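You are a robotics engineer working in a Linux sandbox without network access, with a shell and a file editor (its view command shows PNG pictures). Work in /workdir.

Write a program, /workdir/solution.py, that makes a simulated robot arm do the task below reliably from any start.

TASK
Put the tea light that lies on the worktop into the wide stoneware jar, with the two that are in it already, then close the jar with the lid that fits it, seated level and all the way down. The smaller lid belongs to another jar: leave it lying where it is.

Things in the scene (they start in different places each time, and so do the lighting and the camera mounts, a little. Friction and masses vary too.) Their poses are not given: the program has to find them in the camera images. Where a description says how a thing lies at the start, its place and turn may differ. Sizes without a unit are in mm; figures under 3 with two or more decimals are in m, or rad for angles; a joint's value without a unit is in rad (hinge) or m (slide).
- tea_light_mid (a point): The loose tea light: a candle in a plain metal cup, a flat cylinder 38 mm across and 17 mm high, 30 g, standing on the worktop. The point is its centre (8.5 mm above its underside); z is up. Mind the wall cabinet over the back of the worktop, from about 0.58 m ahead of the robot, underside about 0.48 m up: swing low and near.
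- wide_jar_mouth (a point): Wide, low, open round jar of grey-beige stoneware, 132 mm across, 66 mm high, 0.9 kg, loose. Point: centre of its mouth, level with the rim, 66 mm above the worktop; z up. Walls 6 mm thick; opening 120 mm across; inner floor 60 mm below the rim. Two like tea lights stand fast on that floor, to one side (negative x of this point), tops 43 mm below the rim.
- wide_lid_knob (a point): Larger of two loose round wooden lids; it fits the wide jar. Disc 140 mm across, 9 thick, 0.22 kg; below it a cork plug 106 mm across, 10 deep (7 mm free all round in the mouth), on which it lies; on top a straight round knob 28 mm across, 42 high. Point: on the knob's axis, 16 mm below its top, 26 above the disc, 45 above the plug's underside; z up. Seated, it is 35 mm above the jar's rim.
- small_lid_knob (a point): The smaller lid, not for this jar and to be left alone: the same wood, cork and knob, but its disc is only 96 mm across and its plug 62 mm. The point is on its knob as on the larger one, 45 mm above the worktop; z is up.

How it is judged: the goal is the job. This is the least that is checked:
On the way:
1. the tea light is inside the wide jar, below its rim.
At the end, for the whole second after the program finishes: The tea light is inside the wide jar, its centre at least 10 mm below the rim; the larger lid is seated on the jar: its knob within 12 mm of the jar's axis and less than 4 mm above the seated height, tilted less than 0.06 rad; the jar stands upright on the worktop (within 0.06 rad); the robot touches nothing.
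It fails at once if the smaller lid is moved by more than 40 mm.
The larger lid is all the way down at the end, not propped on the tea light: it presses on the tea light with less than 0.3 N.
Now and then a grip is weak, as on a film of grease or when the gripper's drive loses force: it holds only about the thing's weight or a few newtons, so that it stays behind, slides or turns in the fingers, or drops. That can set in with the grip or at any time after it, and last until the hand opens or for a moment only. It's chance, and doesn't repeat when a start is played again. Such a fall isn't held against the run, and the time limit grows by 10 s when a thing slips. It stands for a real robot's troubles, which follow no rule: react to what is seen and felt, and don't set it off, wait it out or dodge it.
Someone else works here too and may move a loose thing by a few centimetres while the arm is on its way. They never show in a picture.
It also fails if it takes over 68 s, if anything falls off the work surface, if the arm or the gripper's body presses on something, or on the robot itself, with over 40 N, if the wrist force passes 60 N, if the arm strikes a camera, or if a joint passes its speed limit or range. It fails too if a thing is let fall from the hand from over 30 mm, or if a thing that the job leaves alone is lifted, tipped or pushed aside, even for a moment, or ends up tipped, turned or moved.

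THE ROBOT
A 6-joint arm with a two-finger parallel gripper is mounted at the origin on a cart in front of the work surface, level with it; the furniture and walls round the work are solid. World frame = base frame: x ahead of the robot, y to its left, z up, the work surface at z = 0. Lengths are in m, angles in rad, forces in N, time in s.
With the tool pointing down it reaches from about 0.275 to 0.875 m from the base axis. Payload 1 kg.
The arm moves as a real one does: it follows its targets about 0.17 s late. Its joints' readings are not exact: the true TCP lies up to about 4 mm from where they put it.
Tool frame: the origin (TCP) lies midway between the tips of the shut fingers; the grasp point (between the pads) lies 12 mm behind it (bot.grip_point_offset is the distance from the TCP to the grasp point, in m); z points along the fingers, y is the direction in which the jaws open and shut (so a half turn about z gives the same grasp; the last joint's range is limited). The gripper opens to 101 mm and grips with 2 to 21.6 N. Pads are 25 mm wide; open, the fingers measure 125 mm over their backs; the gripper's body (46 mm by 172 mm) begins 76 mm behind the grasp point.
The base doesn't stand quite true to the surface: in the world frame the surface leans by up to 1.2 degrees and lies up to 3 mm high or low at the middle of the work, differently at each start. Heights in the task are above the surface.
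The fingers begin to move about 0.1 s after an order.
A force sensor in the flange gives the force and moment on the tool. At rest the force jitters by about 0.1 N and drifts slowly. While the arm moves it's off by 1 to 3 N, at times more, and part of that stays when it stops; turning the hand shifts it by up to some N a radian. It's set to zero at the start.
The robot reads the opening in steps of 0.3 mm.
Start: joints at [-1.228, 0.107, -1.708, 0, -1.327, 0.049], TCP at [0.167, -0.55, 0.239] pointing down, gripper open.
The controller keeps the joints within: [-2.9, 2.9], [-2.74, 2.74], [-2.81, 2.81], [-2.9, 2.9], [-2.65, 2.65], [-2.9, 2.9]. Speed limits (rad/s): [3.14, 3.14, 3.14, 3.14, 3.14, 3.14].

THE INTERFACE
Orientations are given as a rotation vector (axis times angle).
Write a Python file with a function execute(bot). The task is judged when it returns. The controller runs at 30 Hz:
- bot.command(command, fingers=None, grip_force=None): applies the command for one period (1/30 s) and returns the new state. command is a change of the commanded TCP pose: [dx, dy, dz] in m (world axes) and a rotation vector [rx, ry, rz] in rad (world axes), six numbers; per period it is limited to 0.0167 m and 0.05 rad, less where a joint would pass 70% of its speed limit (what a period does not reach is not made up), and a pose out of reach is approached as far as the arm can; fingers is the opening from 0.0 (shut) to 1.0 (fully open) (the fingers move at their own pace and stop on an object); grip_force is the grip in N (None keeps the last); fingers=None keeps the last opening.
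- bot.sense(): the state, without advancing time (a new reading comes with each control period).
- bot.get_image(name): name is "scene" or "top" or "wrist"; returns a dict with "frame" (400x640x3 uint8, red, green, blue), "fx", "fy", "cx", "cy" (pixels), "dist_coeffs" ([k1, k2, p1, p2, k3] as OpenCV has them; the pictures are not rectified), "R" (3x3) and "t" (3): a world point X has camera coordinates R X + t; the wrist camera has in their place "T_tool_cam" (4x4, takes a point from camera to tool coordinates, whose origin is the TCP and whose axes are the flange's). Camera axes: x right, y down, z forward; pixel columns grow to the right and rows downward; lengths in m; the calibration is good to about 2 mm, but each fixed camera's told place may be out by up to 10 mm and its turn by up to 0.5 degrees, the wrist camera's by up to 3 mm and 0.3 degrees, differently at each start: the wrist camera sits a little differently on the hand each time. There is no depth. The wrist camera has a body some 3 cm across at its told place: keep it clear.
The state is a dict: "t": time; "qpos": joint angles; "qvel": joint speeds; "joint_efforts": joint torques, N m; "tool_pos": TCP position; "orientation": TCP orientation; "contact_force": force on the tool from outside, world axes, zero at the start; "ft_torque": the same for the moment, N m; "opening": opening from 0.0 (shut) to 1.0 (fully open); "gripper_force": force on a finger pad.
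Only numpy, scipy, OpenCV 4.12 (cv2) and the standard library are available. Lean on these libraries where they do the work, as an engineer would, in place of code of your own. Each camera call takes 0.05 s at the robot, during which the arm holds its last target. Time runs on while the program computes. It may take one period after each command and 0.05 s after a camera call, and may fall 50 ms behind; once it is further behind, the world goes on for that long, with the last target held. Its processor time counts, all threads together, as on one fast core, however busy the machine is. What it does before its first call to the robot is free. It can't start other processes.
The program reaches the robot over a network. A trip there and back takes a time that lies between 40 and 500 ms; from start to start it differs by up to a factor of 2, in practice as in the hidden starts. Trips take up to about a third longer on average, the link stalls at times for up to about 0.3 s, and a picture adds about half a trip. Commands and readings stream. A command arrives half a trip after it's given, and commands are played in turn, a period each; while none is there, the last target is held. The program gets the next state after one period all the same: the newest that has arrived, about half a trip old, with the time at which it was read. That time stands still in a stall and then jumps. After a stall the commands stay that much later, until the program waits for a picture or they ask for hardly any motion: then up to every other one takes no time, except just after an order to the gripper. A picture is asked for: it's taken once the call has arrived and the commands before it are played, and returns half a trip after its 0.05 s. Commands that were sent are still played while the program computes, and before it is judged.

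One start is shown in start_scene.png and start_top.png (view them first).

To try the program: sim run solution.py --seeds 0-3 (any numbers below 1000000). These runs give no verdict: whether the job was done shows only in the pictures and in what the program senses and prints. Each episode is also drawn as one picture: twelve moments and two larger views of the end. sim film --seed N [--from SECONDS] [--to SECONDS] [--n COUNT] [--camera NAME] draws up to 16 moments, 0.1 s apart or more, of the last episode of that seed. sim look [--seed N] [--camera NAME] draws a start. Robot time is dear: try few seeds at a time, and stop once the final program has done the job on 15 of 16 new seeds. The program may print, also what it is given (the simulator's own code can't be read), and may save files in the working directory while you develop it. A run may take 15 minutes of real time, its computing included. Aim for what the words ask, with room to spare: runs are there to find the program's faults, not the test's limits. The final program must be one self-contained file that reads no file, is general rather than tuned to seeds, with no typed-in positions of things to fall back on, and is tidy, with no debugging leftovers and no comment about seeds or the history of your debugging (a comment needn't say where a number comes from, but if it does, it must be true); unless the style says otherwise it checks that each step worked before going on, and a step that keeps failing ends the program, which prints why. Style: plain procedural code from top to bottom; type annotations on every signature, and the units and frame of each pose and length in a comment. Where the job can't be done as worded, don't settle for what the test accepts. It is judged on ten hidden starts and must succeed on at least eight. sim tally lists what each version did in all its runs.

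View /workdir/start_scene.png

View /workdir/start_top.png

```bash
cd /workdir; ls -la; sim --help; sim run --help; sim look --help; sim film --help; nproc; python3 -c "import cv2,scipy,numpy;print(cv2.__version__,scipy.__version__,numpy.__version__)"
```

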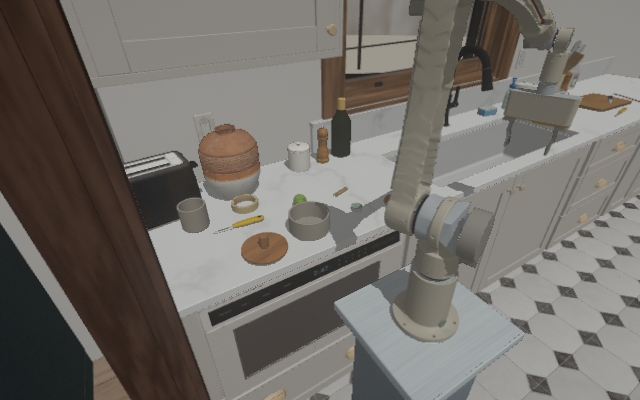

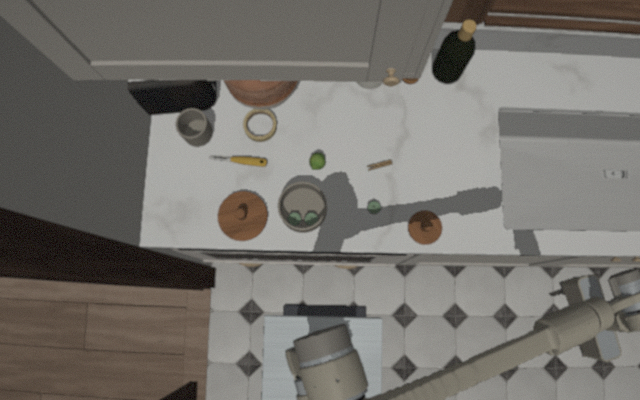

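```text
total 712
drwxr-xr-x  3 agent agent   4096 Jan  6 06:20 .
drwxr-xr-x 23 root  root    4096 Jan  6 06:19 ..
drwxr-xr-x  2 agent agent   4096 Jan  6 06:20 pics
-rw-r--r--  1 agent agent 302911 Jan  1  1970 start_scene.png
-rw-r--r--  1 agent agent 409915 Jan  1  1970 start_top.png
usage: sim [-h] {run,look,film,tally} ...

positional arguments:
  {run,look,film,tally}

options:
  -h, --help            show this help message and exit
usage: sim run [-h] [--seeds SEEDS] [--film] program

positional arguments:
  program

options:
  -h, --help     show this help message and exit
  --seeds SEEDS
  --film
usage: sim look [-h] [--seed SEED] [--camera CAMERA]

options:
  -h, --help       show this help message and exit
  --seed SEED
  --camera CAMERA
usage: sim film [-h] [--seed SEED] [--from START] [--to STOP] [--n N]
                [--camera CAMERA]

options:
  -h, --help       show this help message and exit
  --seed SEED
  --from START
  --to STOP
  --n N
  --camera CAMERA
4
4.12.0 1.16.1 2.3.5
```

```bash
cd /workdir; for s in 1 2 3 4 5 6; do sim look --seed $s --camera top; done; sim look --seed 1 --camera wrist; sim look --seed 1; ls pics; sim tally
```

```text
picture: /workdir/pics/look_1.png
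picture: /workdir/pics/look_2.png
picture: /workdir/pics/look_3.png
picture: /workdir/pics/look_4.png
picture: /workdir/pics/look_5.png
picture: /workdir/pics/look_6.png
picture: /workdir/pics/look_7.png
picture: /workdir/pics/look_8.png
look_1.png
look_2.png
look_3.png
look_4.png
look_5.png
look_6.png
look_7.png
look_8.png
no runs yet
```

```bash
cd /workdir; python3 -c "
import cv2,numpy as np
im=[cv2.imread(f'pics/look_{i}.png') for i in range(1,9)]
print([i.shape for i in im])
im=[cv2.resize(i,(640,400)) for i in im]
cv2.imwrite('m.png',np.vstack([np.hstack(im[i:i+2]) for i in range(0,8,2)]))"
```

View /workdir/m.png

```text
[(400, 640, 3), (400, 640, 3), (400, 640, 3), (400, 640, 3), (400, 640, 3), (400, 640, 3), (400, 640, 3), (400, 640, 3)]
```

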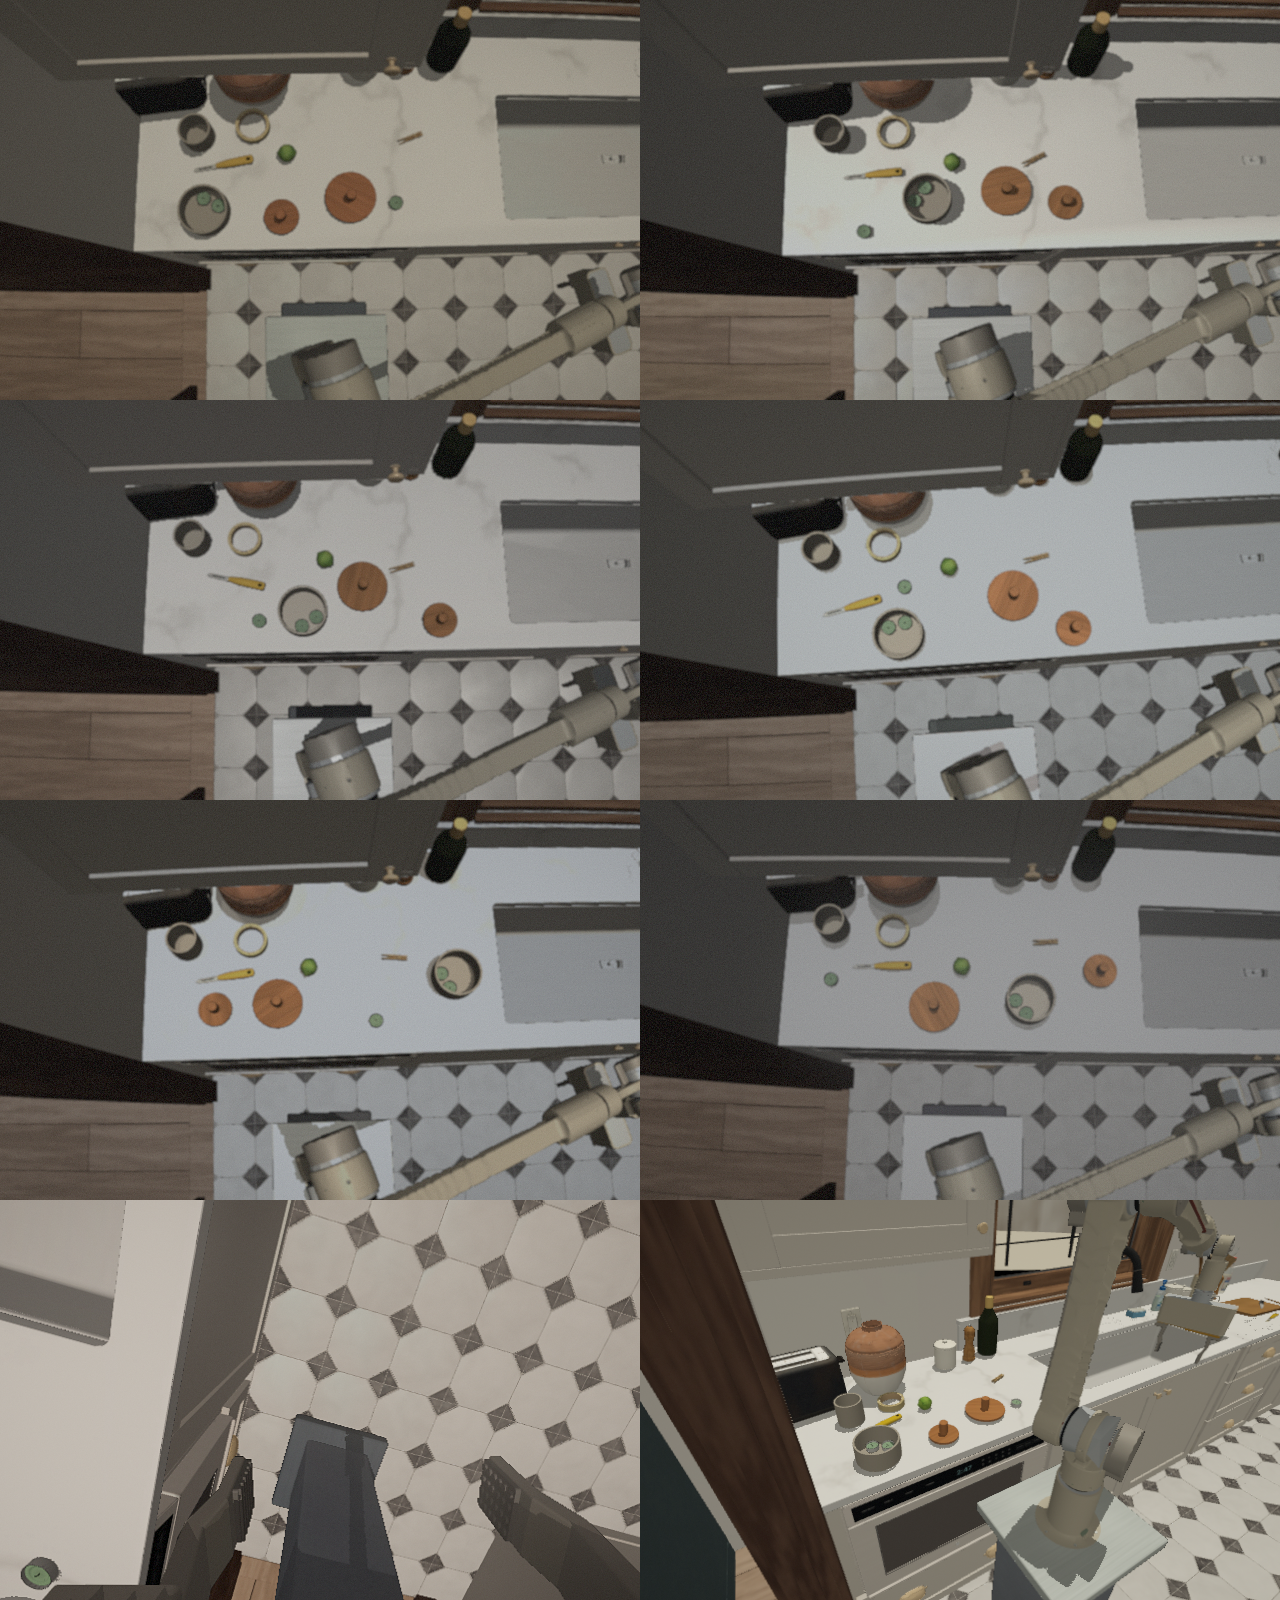

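```bash
cd /workdir; mkdir -p d; cat > probe.py <<'E'
import numpy as np, pickle, time
def execute(bot):
    np.set_printoptions(precision=4,suppress=True)
    s=bot.sense(); print(s); print([a for a in dir(bot) if not a.startswith('_')], bot.grip_point_offset)
    out={}
    for n in ('top','scene','wrist'):
        im=bot.get_image(n); out[n]=im
        print(n,{k:v for k,v in im.items() if k!='frame'}, bot.sense()['t'])
    pickle.dump(out,open('d/p0.pkl','wb'))
    for i in range(40):
        s=bot.command([0,0,0.003 if i<10 else 0,0,0,0],fingers=0.5 if i>10 else None)
        print(i,round(s['t'],3),np.array(s['tool_pos']),s['opening'],np.array(s['contact_force']))
E
sim run probe.py --seeds 1
```

```text
seed 1: ran (3.12 s)
  peaks (forces smoothed over 0.04 s; joint_speed as a share of its limit): {'wrist_N': 1.15, 'joint_speed': 0.06}
  printed:
    {'t': 0.0, 'qpos': array([-1.2282,  0.1065, -1.722 ,  0.0024, -1.3269,  0.049 ]), 'qvel': array([ 0.0013,  0.0033, -0.0053,  0.0023,  0.0013,  0.0011]), 'joint_efforts': array([  0.2626, -16.9638,  13.6697,  -0.5544,  -0.0408,   0.0078]), 'tool_pos': array([ 0.165 , -0.5443,  0.231 ]), 'orientation': array([-2.5141,  1.8677,  0.0158]), 'contact_force': array([0., 0., 0.]), 'ft_torque': array([0.0136, 0.0091, 0.0051]), 'gripper_force': 0.0, 'opening': 1.0002283105022831}
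    ['Unreachable', 'command', 'get_image', 'grip_point_offset', 'sense'] 0.0115
    top {'fx': 506.852496579023, 'fy': 506.852496579023, 'cx': 323.3474611165756, 'cy': 199.5475713489581, 'dist_coeffs': array([-0.1072,  0.    ,  0.    ,  0.    ,  0.    ]), 'R': array([[-0.0188, -0.9998,  0.0022],
           [-0.9868,  0.0183, -0.1607],
           [ 0.1607, -0.0052, -0.987 ]]), 't': array([0.021 , 0.4458, 1.3044])} 0.1167
    scene {'fx': 331.6709237877951, 'fy': 331.6709237877951, 'cx': 317.69813053596215, 'cy': 200.4097313629846, 'dist_coeffs': array([0.0153, 0.    , 0.    , 0.    , 0.    ]), 'R': array([[-0.4909, -0.8712,  0.0024],
           [-0.4918,  0.2749, -0.8262],
           [ 0.7191, -0.4068, -0.5634]]), 't': array([0.2614, 0.2853, 0.7857])} 0.2583
    wrist {'fx': 370.39380613775194, 'fy': 370.39380613775194, 'cx': 315.15889480577, 'cy': 203.5156970524122, 'dist_coeffs': array([-0.0113,  0.    ,  0.    ,  0.    ,  0.    ]), 'T_tool_cam': array([[ 0.0002, -0.9524, -0.3049,  0.0816],
           [ 1.    ,  0.0004, -0.0007, -0.0246],
           [ 0.0008, -0.3049,  0.9524, -0.1475],
           [ 0.    ,  0.    ,  0.    ,  1.    ]])} 0.4167
    0 0.442 [ 0.165  -0.5442  0.231 ] 1.0002283105022831 [-0.1089  0.4973 -0.1823]
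    1 0.483 [ 0.1649 -0.5442  0.2309] 1.0002283105022831 [ 0.0833  0.6713 -0.1416]
    2 0.517 [ 0.1649 -0.5441  0.2307] 1.0002283105022831 [-0.3762  0.6972 -0.1486]
    3 0.542 [ 0.1649 -0.5441  0.2306] 1.0002283105022831 [ 0.0386  0.6926 -0.2466]
    4 0.575 [ 0.1649 -0.5439  0.2306] 1.0002283105022831 [ 0.2264  0.2816 -0.1266]
    5 0.608 [ 0.1648 -0.5436  0.231 ] 1.0002283105022831 [ 0.2501  0.6212 -1.2557]
    6 0.642 [ 0.1647 -0.5434  0.2322] 1.0002283105022831 [ 0.008   0.8111 -1.4895]
    7 0.675 [ 0.1648 -0.544   0.2346] 1.0002283105022831 [-0.214   0.7239 -1.8226]
    8 0.708 [ 0.165  -0.545   0.2381] 1.0002283105022831 [-0.2264  0.4294 -2.1232]
    9 0.742 [ 0.1653 -0.5462  0.2425] 1.0002283105022831 [-0.177   0.8592 -1.3357]
    10 0.775 [ 0.1656 -0.5474  0.2471] 1.0002283105022831 [ 0.1888  0.8371 -1.3191]
    11 0.808 [ 0.1659 -0.5484  0.2515] 1.0002283105022831 [0.0899 0.1637 0.2187]
    12 0.85 [ 0.1662 -0.5491  0.2563] 1.0002283105022831 [-0.1351 -0.1113  0.1409]
    13 0.875 [ 0.1662 -0.5494  0.2588] 1.0002283105022831 [-0.2332  0.4543 -0.1182]
    14 0.908 [ 0.1663 -0.5496  0.2619] 1.0002283105022831 [ 0.1093  1.2678 -0.2526]
    15 0.942 [ 0.1664 -0.5501  0.2645] 1.0002283105022831 [-0.3122  1.1386  0.0548]
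    16 0.975 [ 0.1665 -0.5504  0.2665] 0.9901925749454041 [0.3648 0.3459 0.2465]
    17 1.008 [ 0.1666 -0.5506  0.2678] 0.9600853682747668 [-0.2112  0.0934  0.6373]
    18 1.05 [ 0.1665 -0.5505  0.2683] 0.9132519356759976 [-0.0062  0.0035  0.4469]
    19 1.083 [ 0.1665 -0.5503  0.2681] 0.869763748262855 [-0.0229  0.24    0.168 ]
    20 1.117 [ 0.1664 -0.55    0.2678] 0.8229303156640858 [ 0.1583  0.1392 -0.3981]
    21 1.142 [ 0.1663 -0.5499  0.2676] 0.7894778638078223 [-0.0138  0.2989 -0.6472]
    22 1.175 [ 0.1663 -0.5497  0.2676] 0.7426444312090531 [ 0.1091  0.6755 -0.4911]
    23 1.208 [ 0.1663 -0.5499  0.2678] 0.695810998610284 [ 0.3274  0.4254 -0.4135]
    24 1.242 [ 0.1663 -0.5501  0.2682] 0.6489775660115149 [0.2314 0.4194 0.0121]
    25 1.275 [ 0.1664 -0.5502  0.2684] 0.5987988882271194 [0.2424 0.5042 0.2216]
    26 1.308 [ 0.1664 -0.5503  0.2685] 0.5553107008139766 [0.276  0.4946 0.3953]
    27 1.342 [ 0.1664 -0.5502  0.2684] 0.5285487393289657 [0.2896 0.3195 0.3181]
    28 1.375 [ 0.1664 -0.5502  0.2683] 0.5118225134008338 [0.1404 0.5422 0.2027]
    29 1.408 [ 0.1663 -0.5501  0.2683] 0.5051320230295812 [0.1873 0.4118 0.0929]
    30 1.442 [ 0.1664 -0.5501  0.2683] 0.5017867778439548 [0.2508 0.399  0.1267]
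    31 1.467 [ 0.1664 -0.5502  0.2684] 0.5017867778439548 [0.2395 0.4806 0.0622]
    32 1.467 [ 0.1664 -0.5502  0.2684] 0.5017867778439548 [0.2395 0.4806 0.0622]
    33 1.542 [ 0.1664 -0.5503  0.2686] 0.5017867778439548 [0.3194 0.4052 0.279 ]
    34 1.575 [ 0.1664 -0.5504  0.2686] 0.5017867778439548 [0.339  0.3892 0.1193]
    35 1.608 [ 0.1664 -0.5503  0.2686] 0.4984415326583284 [0.1669 0.3808 0.0145]
    36 1.65 [ 0.1664 -0.5503  0.2686] 0.4984415326583284 [0.2032 0.5228 0.2312]
    37 1.675 [ 0.1664 -0.5503  0.2686] 0.4984415326583284 [0.0652 0.3973 0.0121]
    38 1.708 [ 0.1664 -0.5503  0.2686] 0.4984415326583284 [0.2358 0.3331 0.062 ]
    39 1.75 [ 0.1665 -0.5503  0.2686] 0.4984415326583284 [0.1819 0.3406 0.2677]
seed 1 drawn, picture: /workdir/pics/film_1_1.png
1 run
```

```bash
cd /workdir; for s in $(seq 7 30); do sim look --seed $s --camera top >/dev/null; done; ls pics | wc -l; cat > v1.py <<'E'
import cv2,numpy as np,pickle
d=pickle.load(open('d/p0.pkl','rb'))['top']
K=np.array([[d['fx'],0,d['cx']],[0,d['fy'],d['cy']],[0,0,1]])
xs=np.arange(0.7,0.2,-0.002);ys=np.arange(0.55,-0.5,-0.002)
X,Y=np.meshgrid(xs,ys,indexing='ij')
P=np.stack([X,Y,0*X+0.02],-1).reshape(-1,3)
uv=cv2.projectPoints(P,cv2.Rodrigues(d['R'])[0],d['t'],K,d['dist_coeffs'])[0].reshape(*X.shape,2).astype('f4')
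o=[]
for i in range(9,33):
    r=cv2.remap(cv2.imread(f'pics/look_{i}.png'),uv,None,cv2.INTER_CUBIC)
    for x in (0.3,0.4,0.5,0.6): cv2.line(r,(0,int((0.7-x)/.002)),(8,int((0.7-x)/.002)),(0,0,255))
    o.append(r)
cv2.imwrite('m.png',np.vstack([np.hstack(o[i:i+3]) for i in range(0,24,3)]))
E
python3 v1.py
```

View /workdir/m.png

```text
33
```

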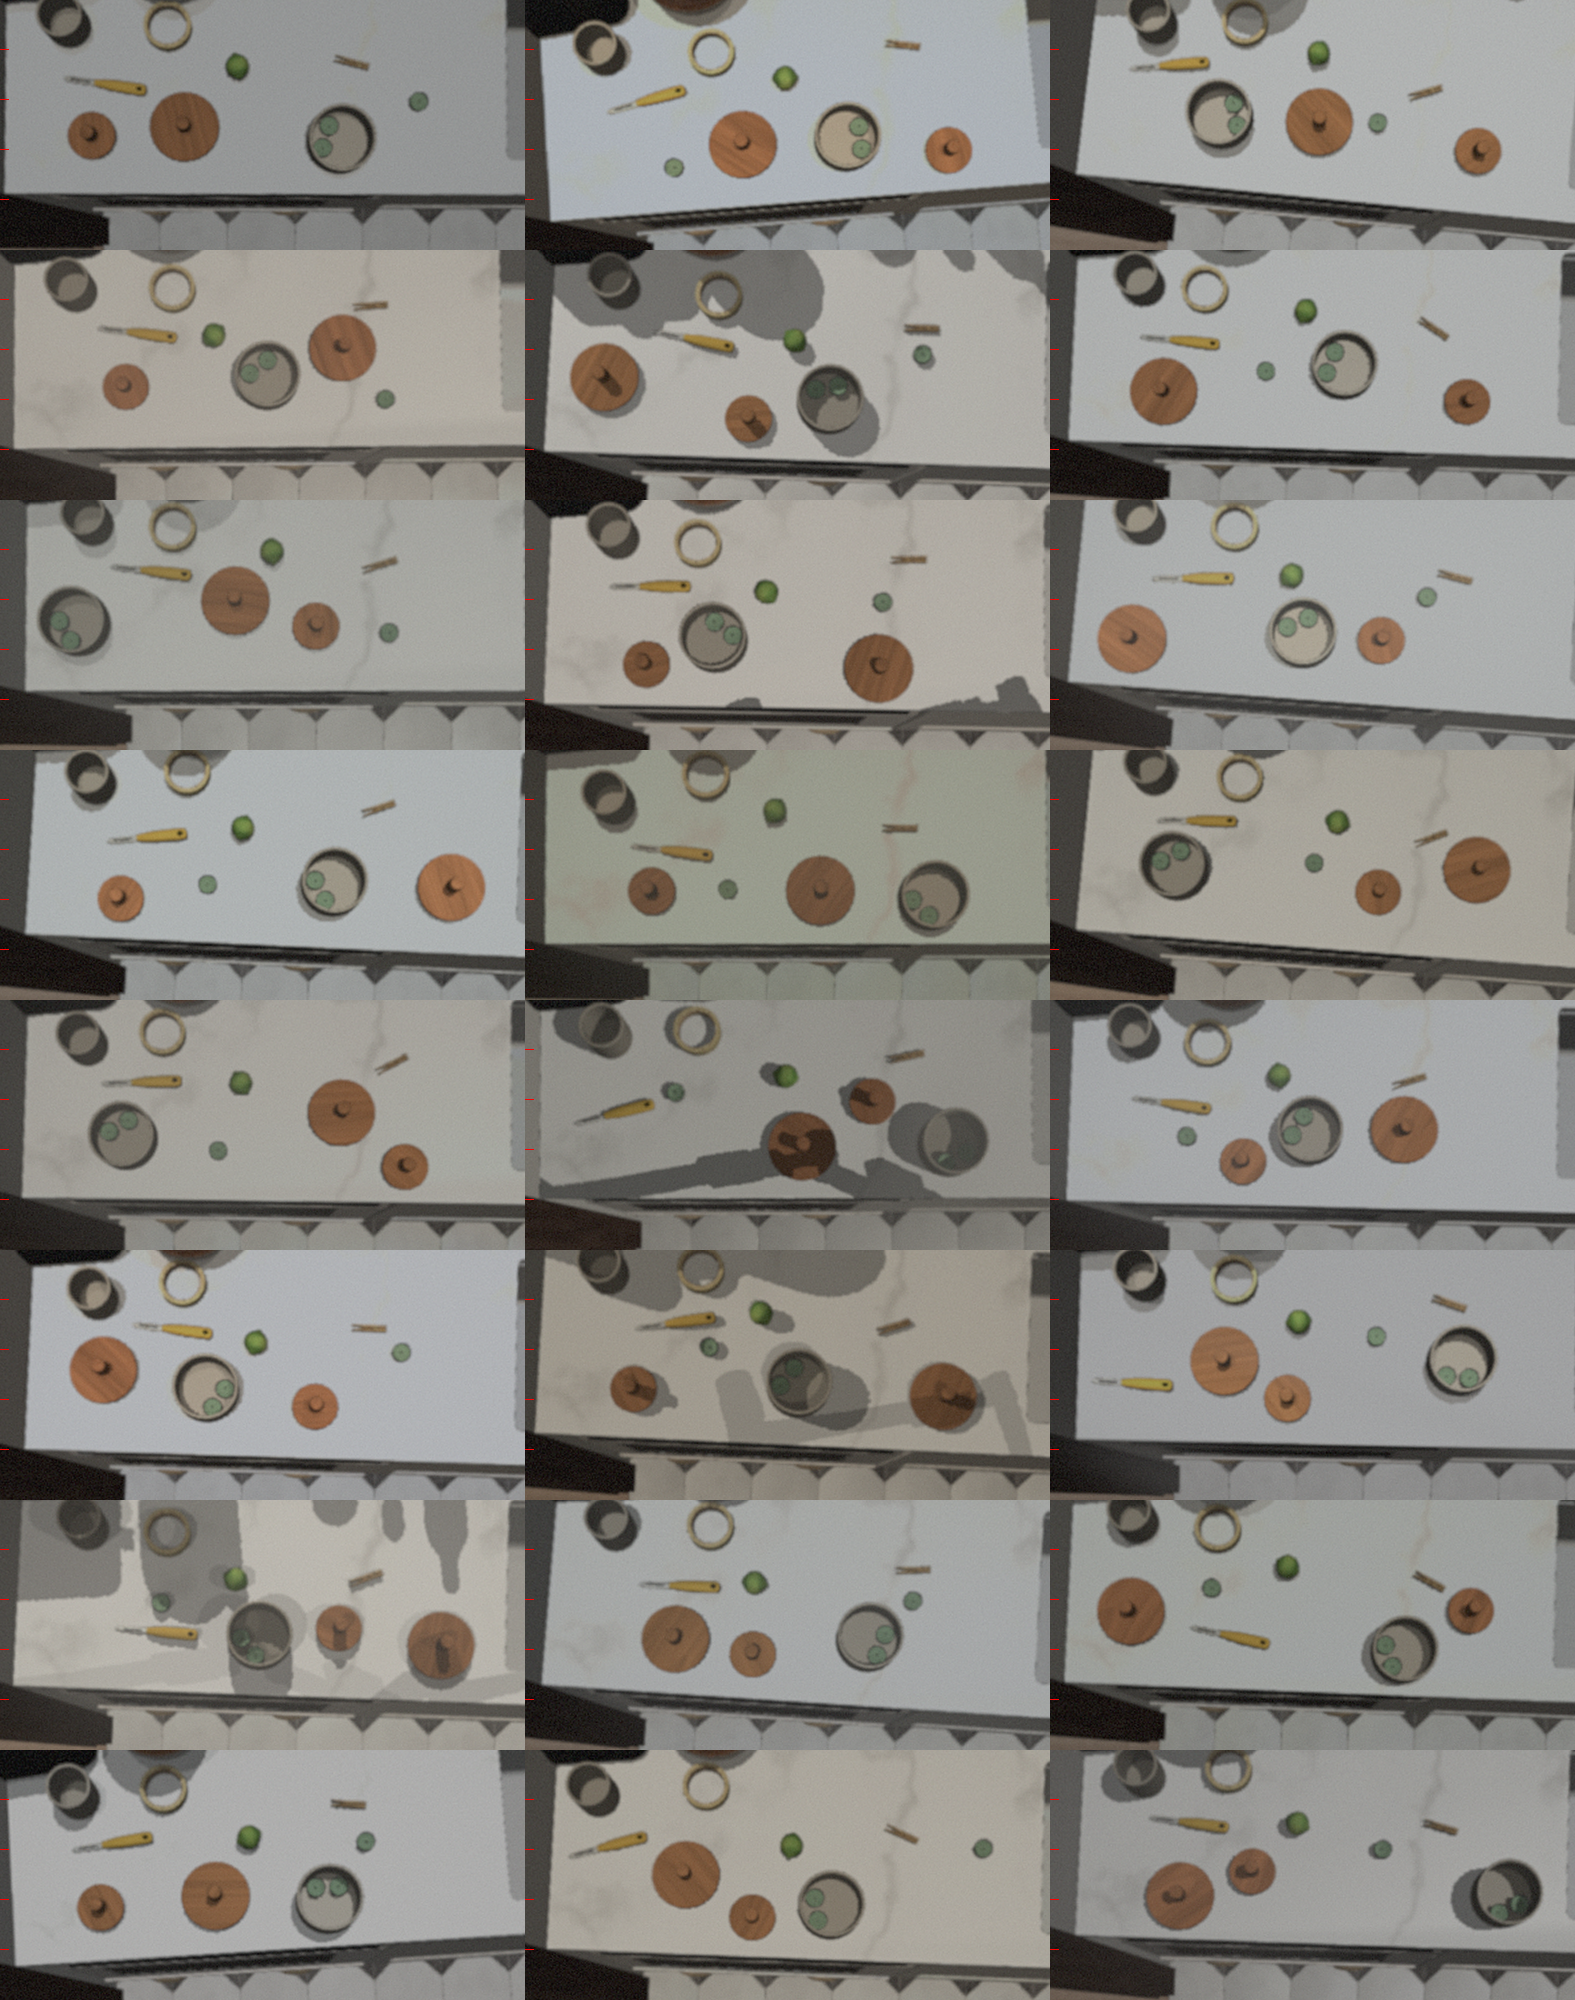

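```bash
cd /workdir; cat > v2.py <<'E'
import cv2,numpy as np,pickle
d=pickle.load(open('d/p0.pkl','rb'))['top']
K=np.array([[d['fx'],0,d['cx']],[0,d['fy'],d['cy']],[0,0,1]])
xs=np.arange(0.64,0.26,-0.002);ys=np.arange(0.55,-0.5,-0.002)
X,Y=np.meshgrid(xs,ys,indexing='ij')
P=np.stack([X,Y,0*X+0.02],-1).reshape(-1,3)
uv=cv2.projectPoints(P,cv2.Rodrigues(d['R'])[0],d['t'],K,d['dist_coeffs'])[0].reshape(*X.shape,2).astype('f4')
o=[]
for i in (9,12,13,19,22,25,27,32):
    r=cv2.remap(cv2.imread(f'pics/look_{i}.png'),uv,None,cv2.INTER_CUBIC)
    L=np.log(cv2.GaussianBlur(r[...,::-1].astype('f4'),(0,0),1.2)+4)
    a=L[...,0]-L[...,1]; b=L[...,1]-L[...,2]
    a-=np.median(a);b-=np.median(b)
    g=lambda v:cv2.cvtColor(np.clip(128+v*400,0,255).astype('u1'),cv2.COLOR_GRAY2BGR)
    o.append(np.hstack([r,g(a),g(b)]))
cv2.imwrite('m.png',np.vstack(o))
E
python3 v2.py
```

View /workdir/m.png

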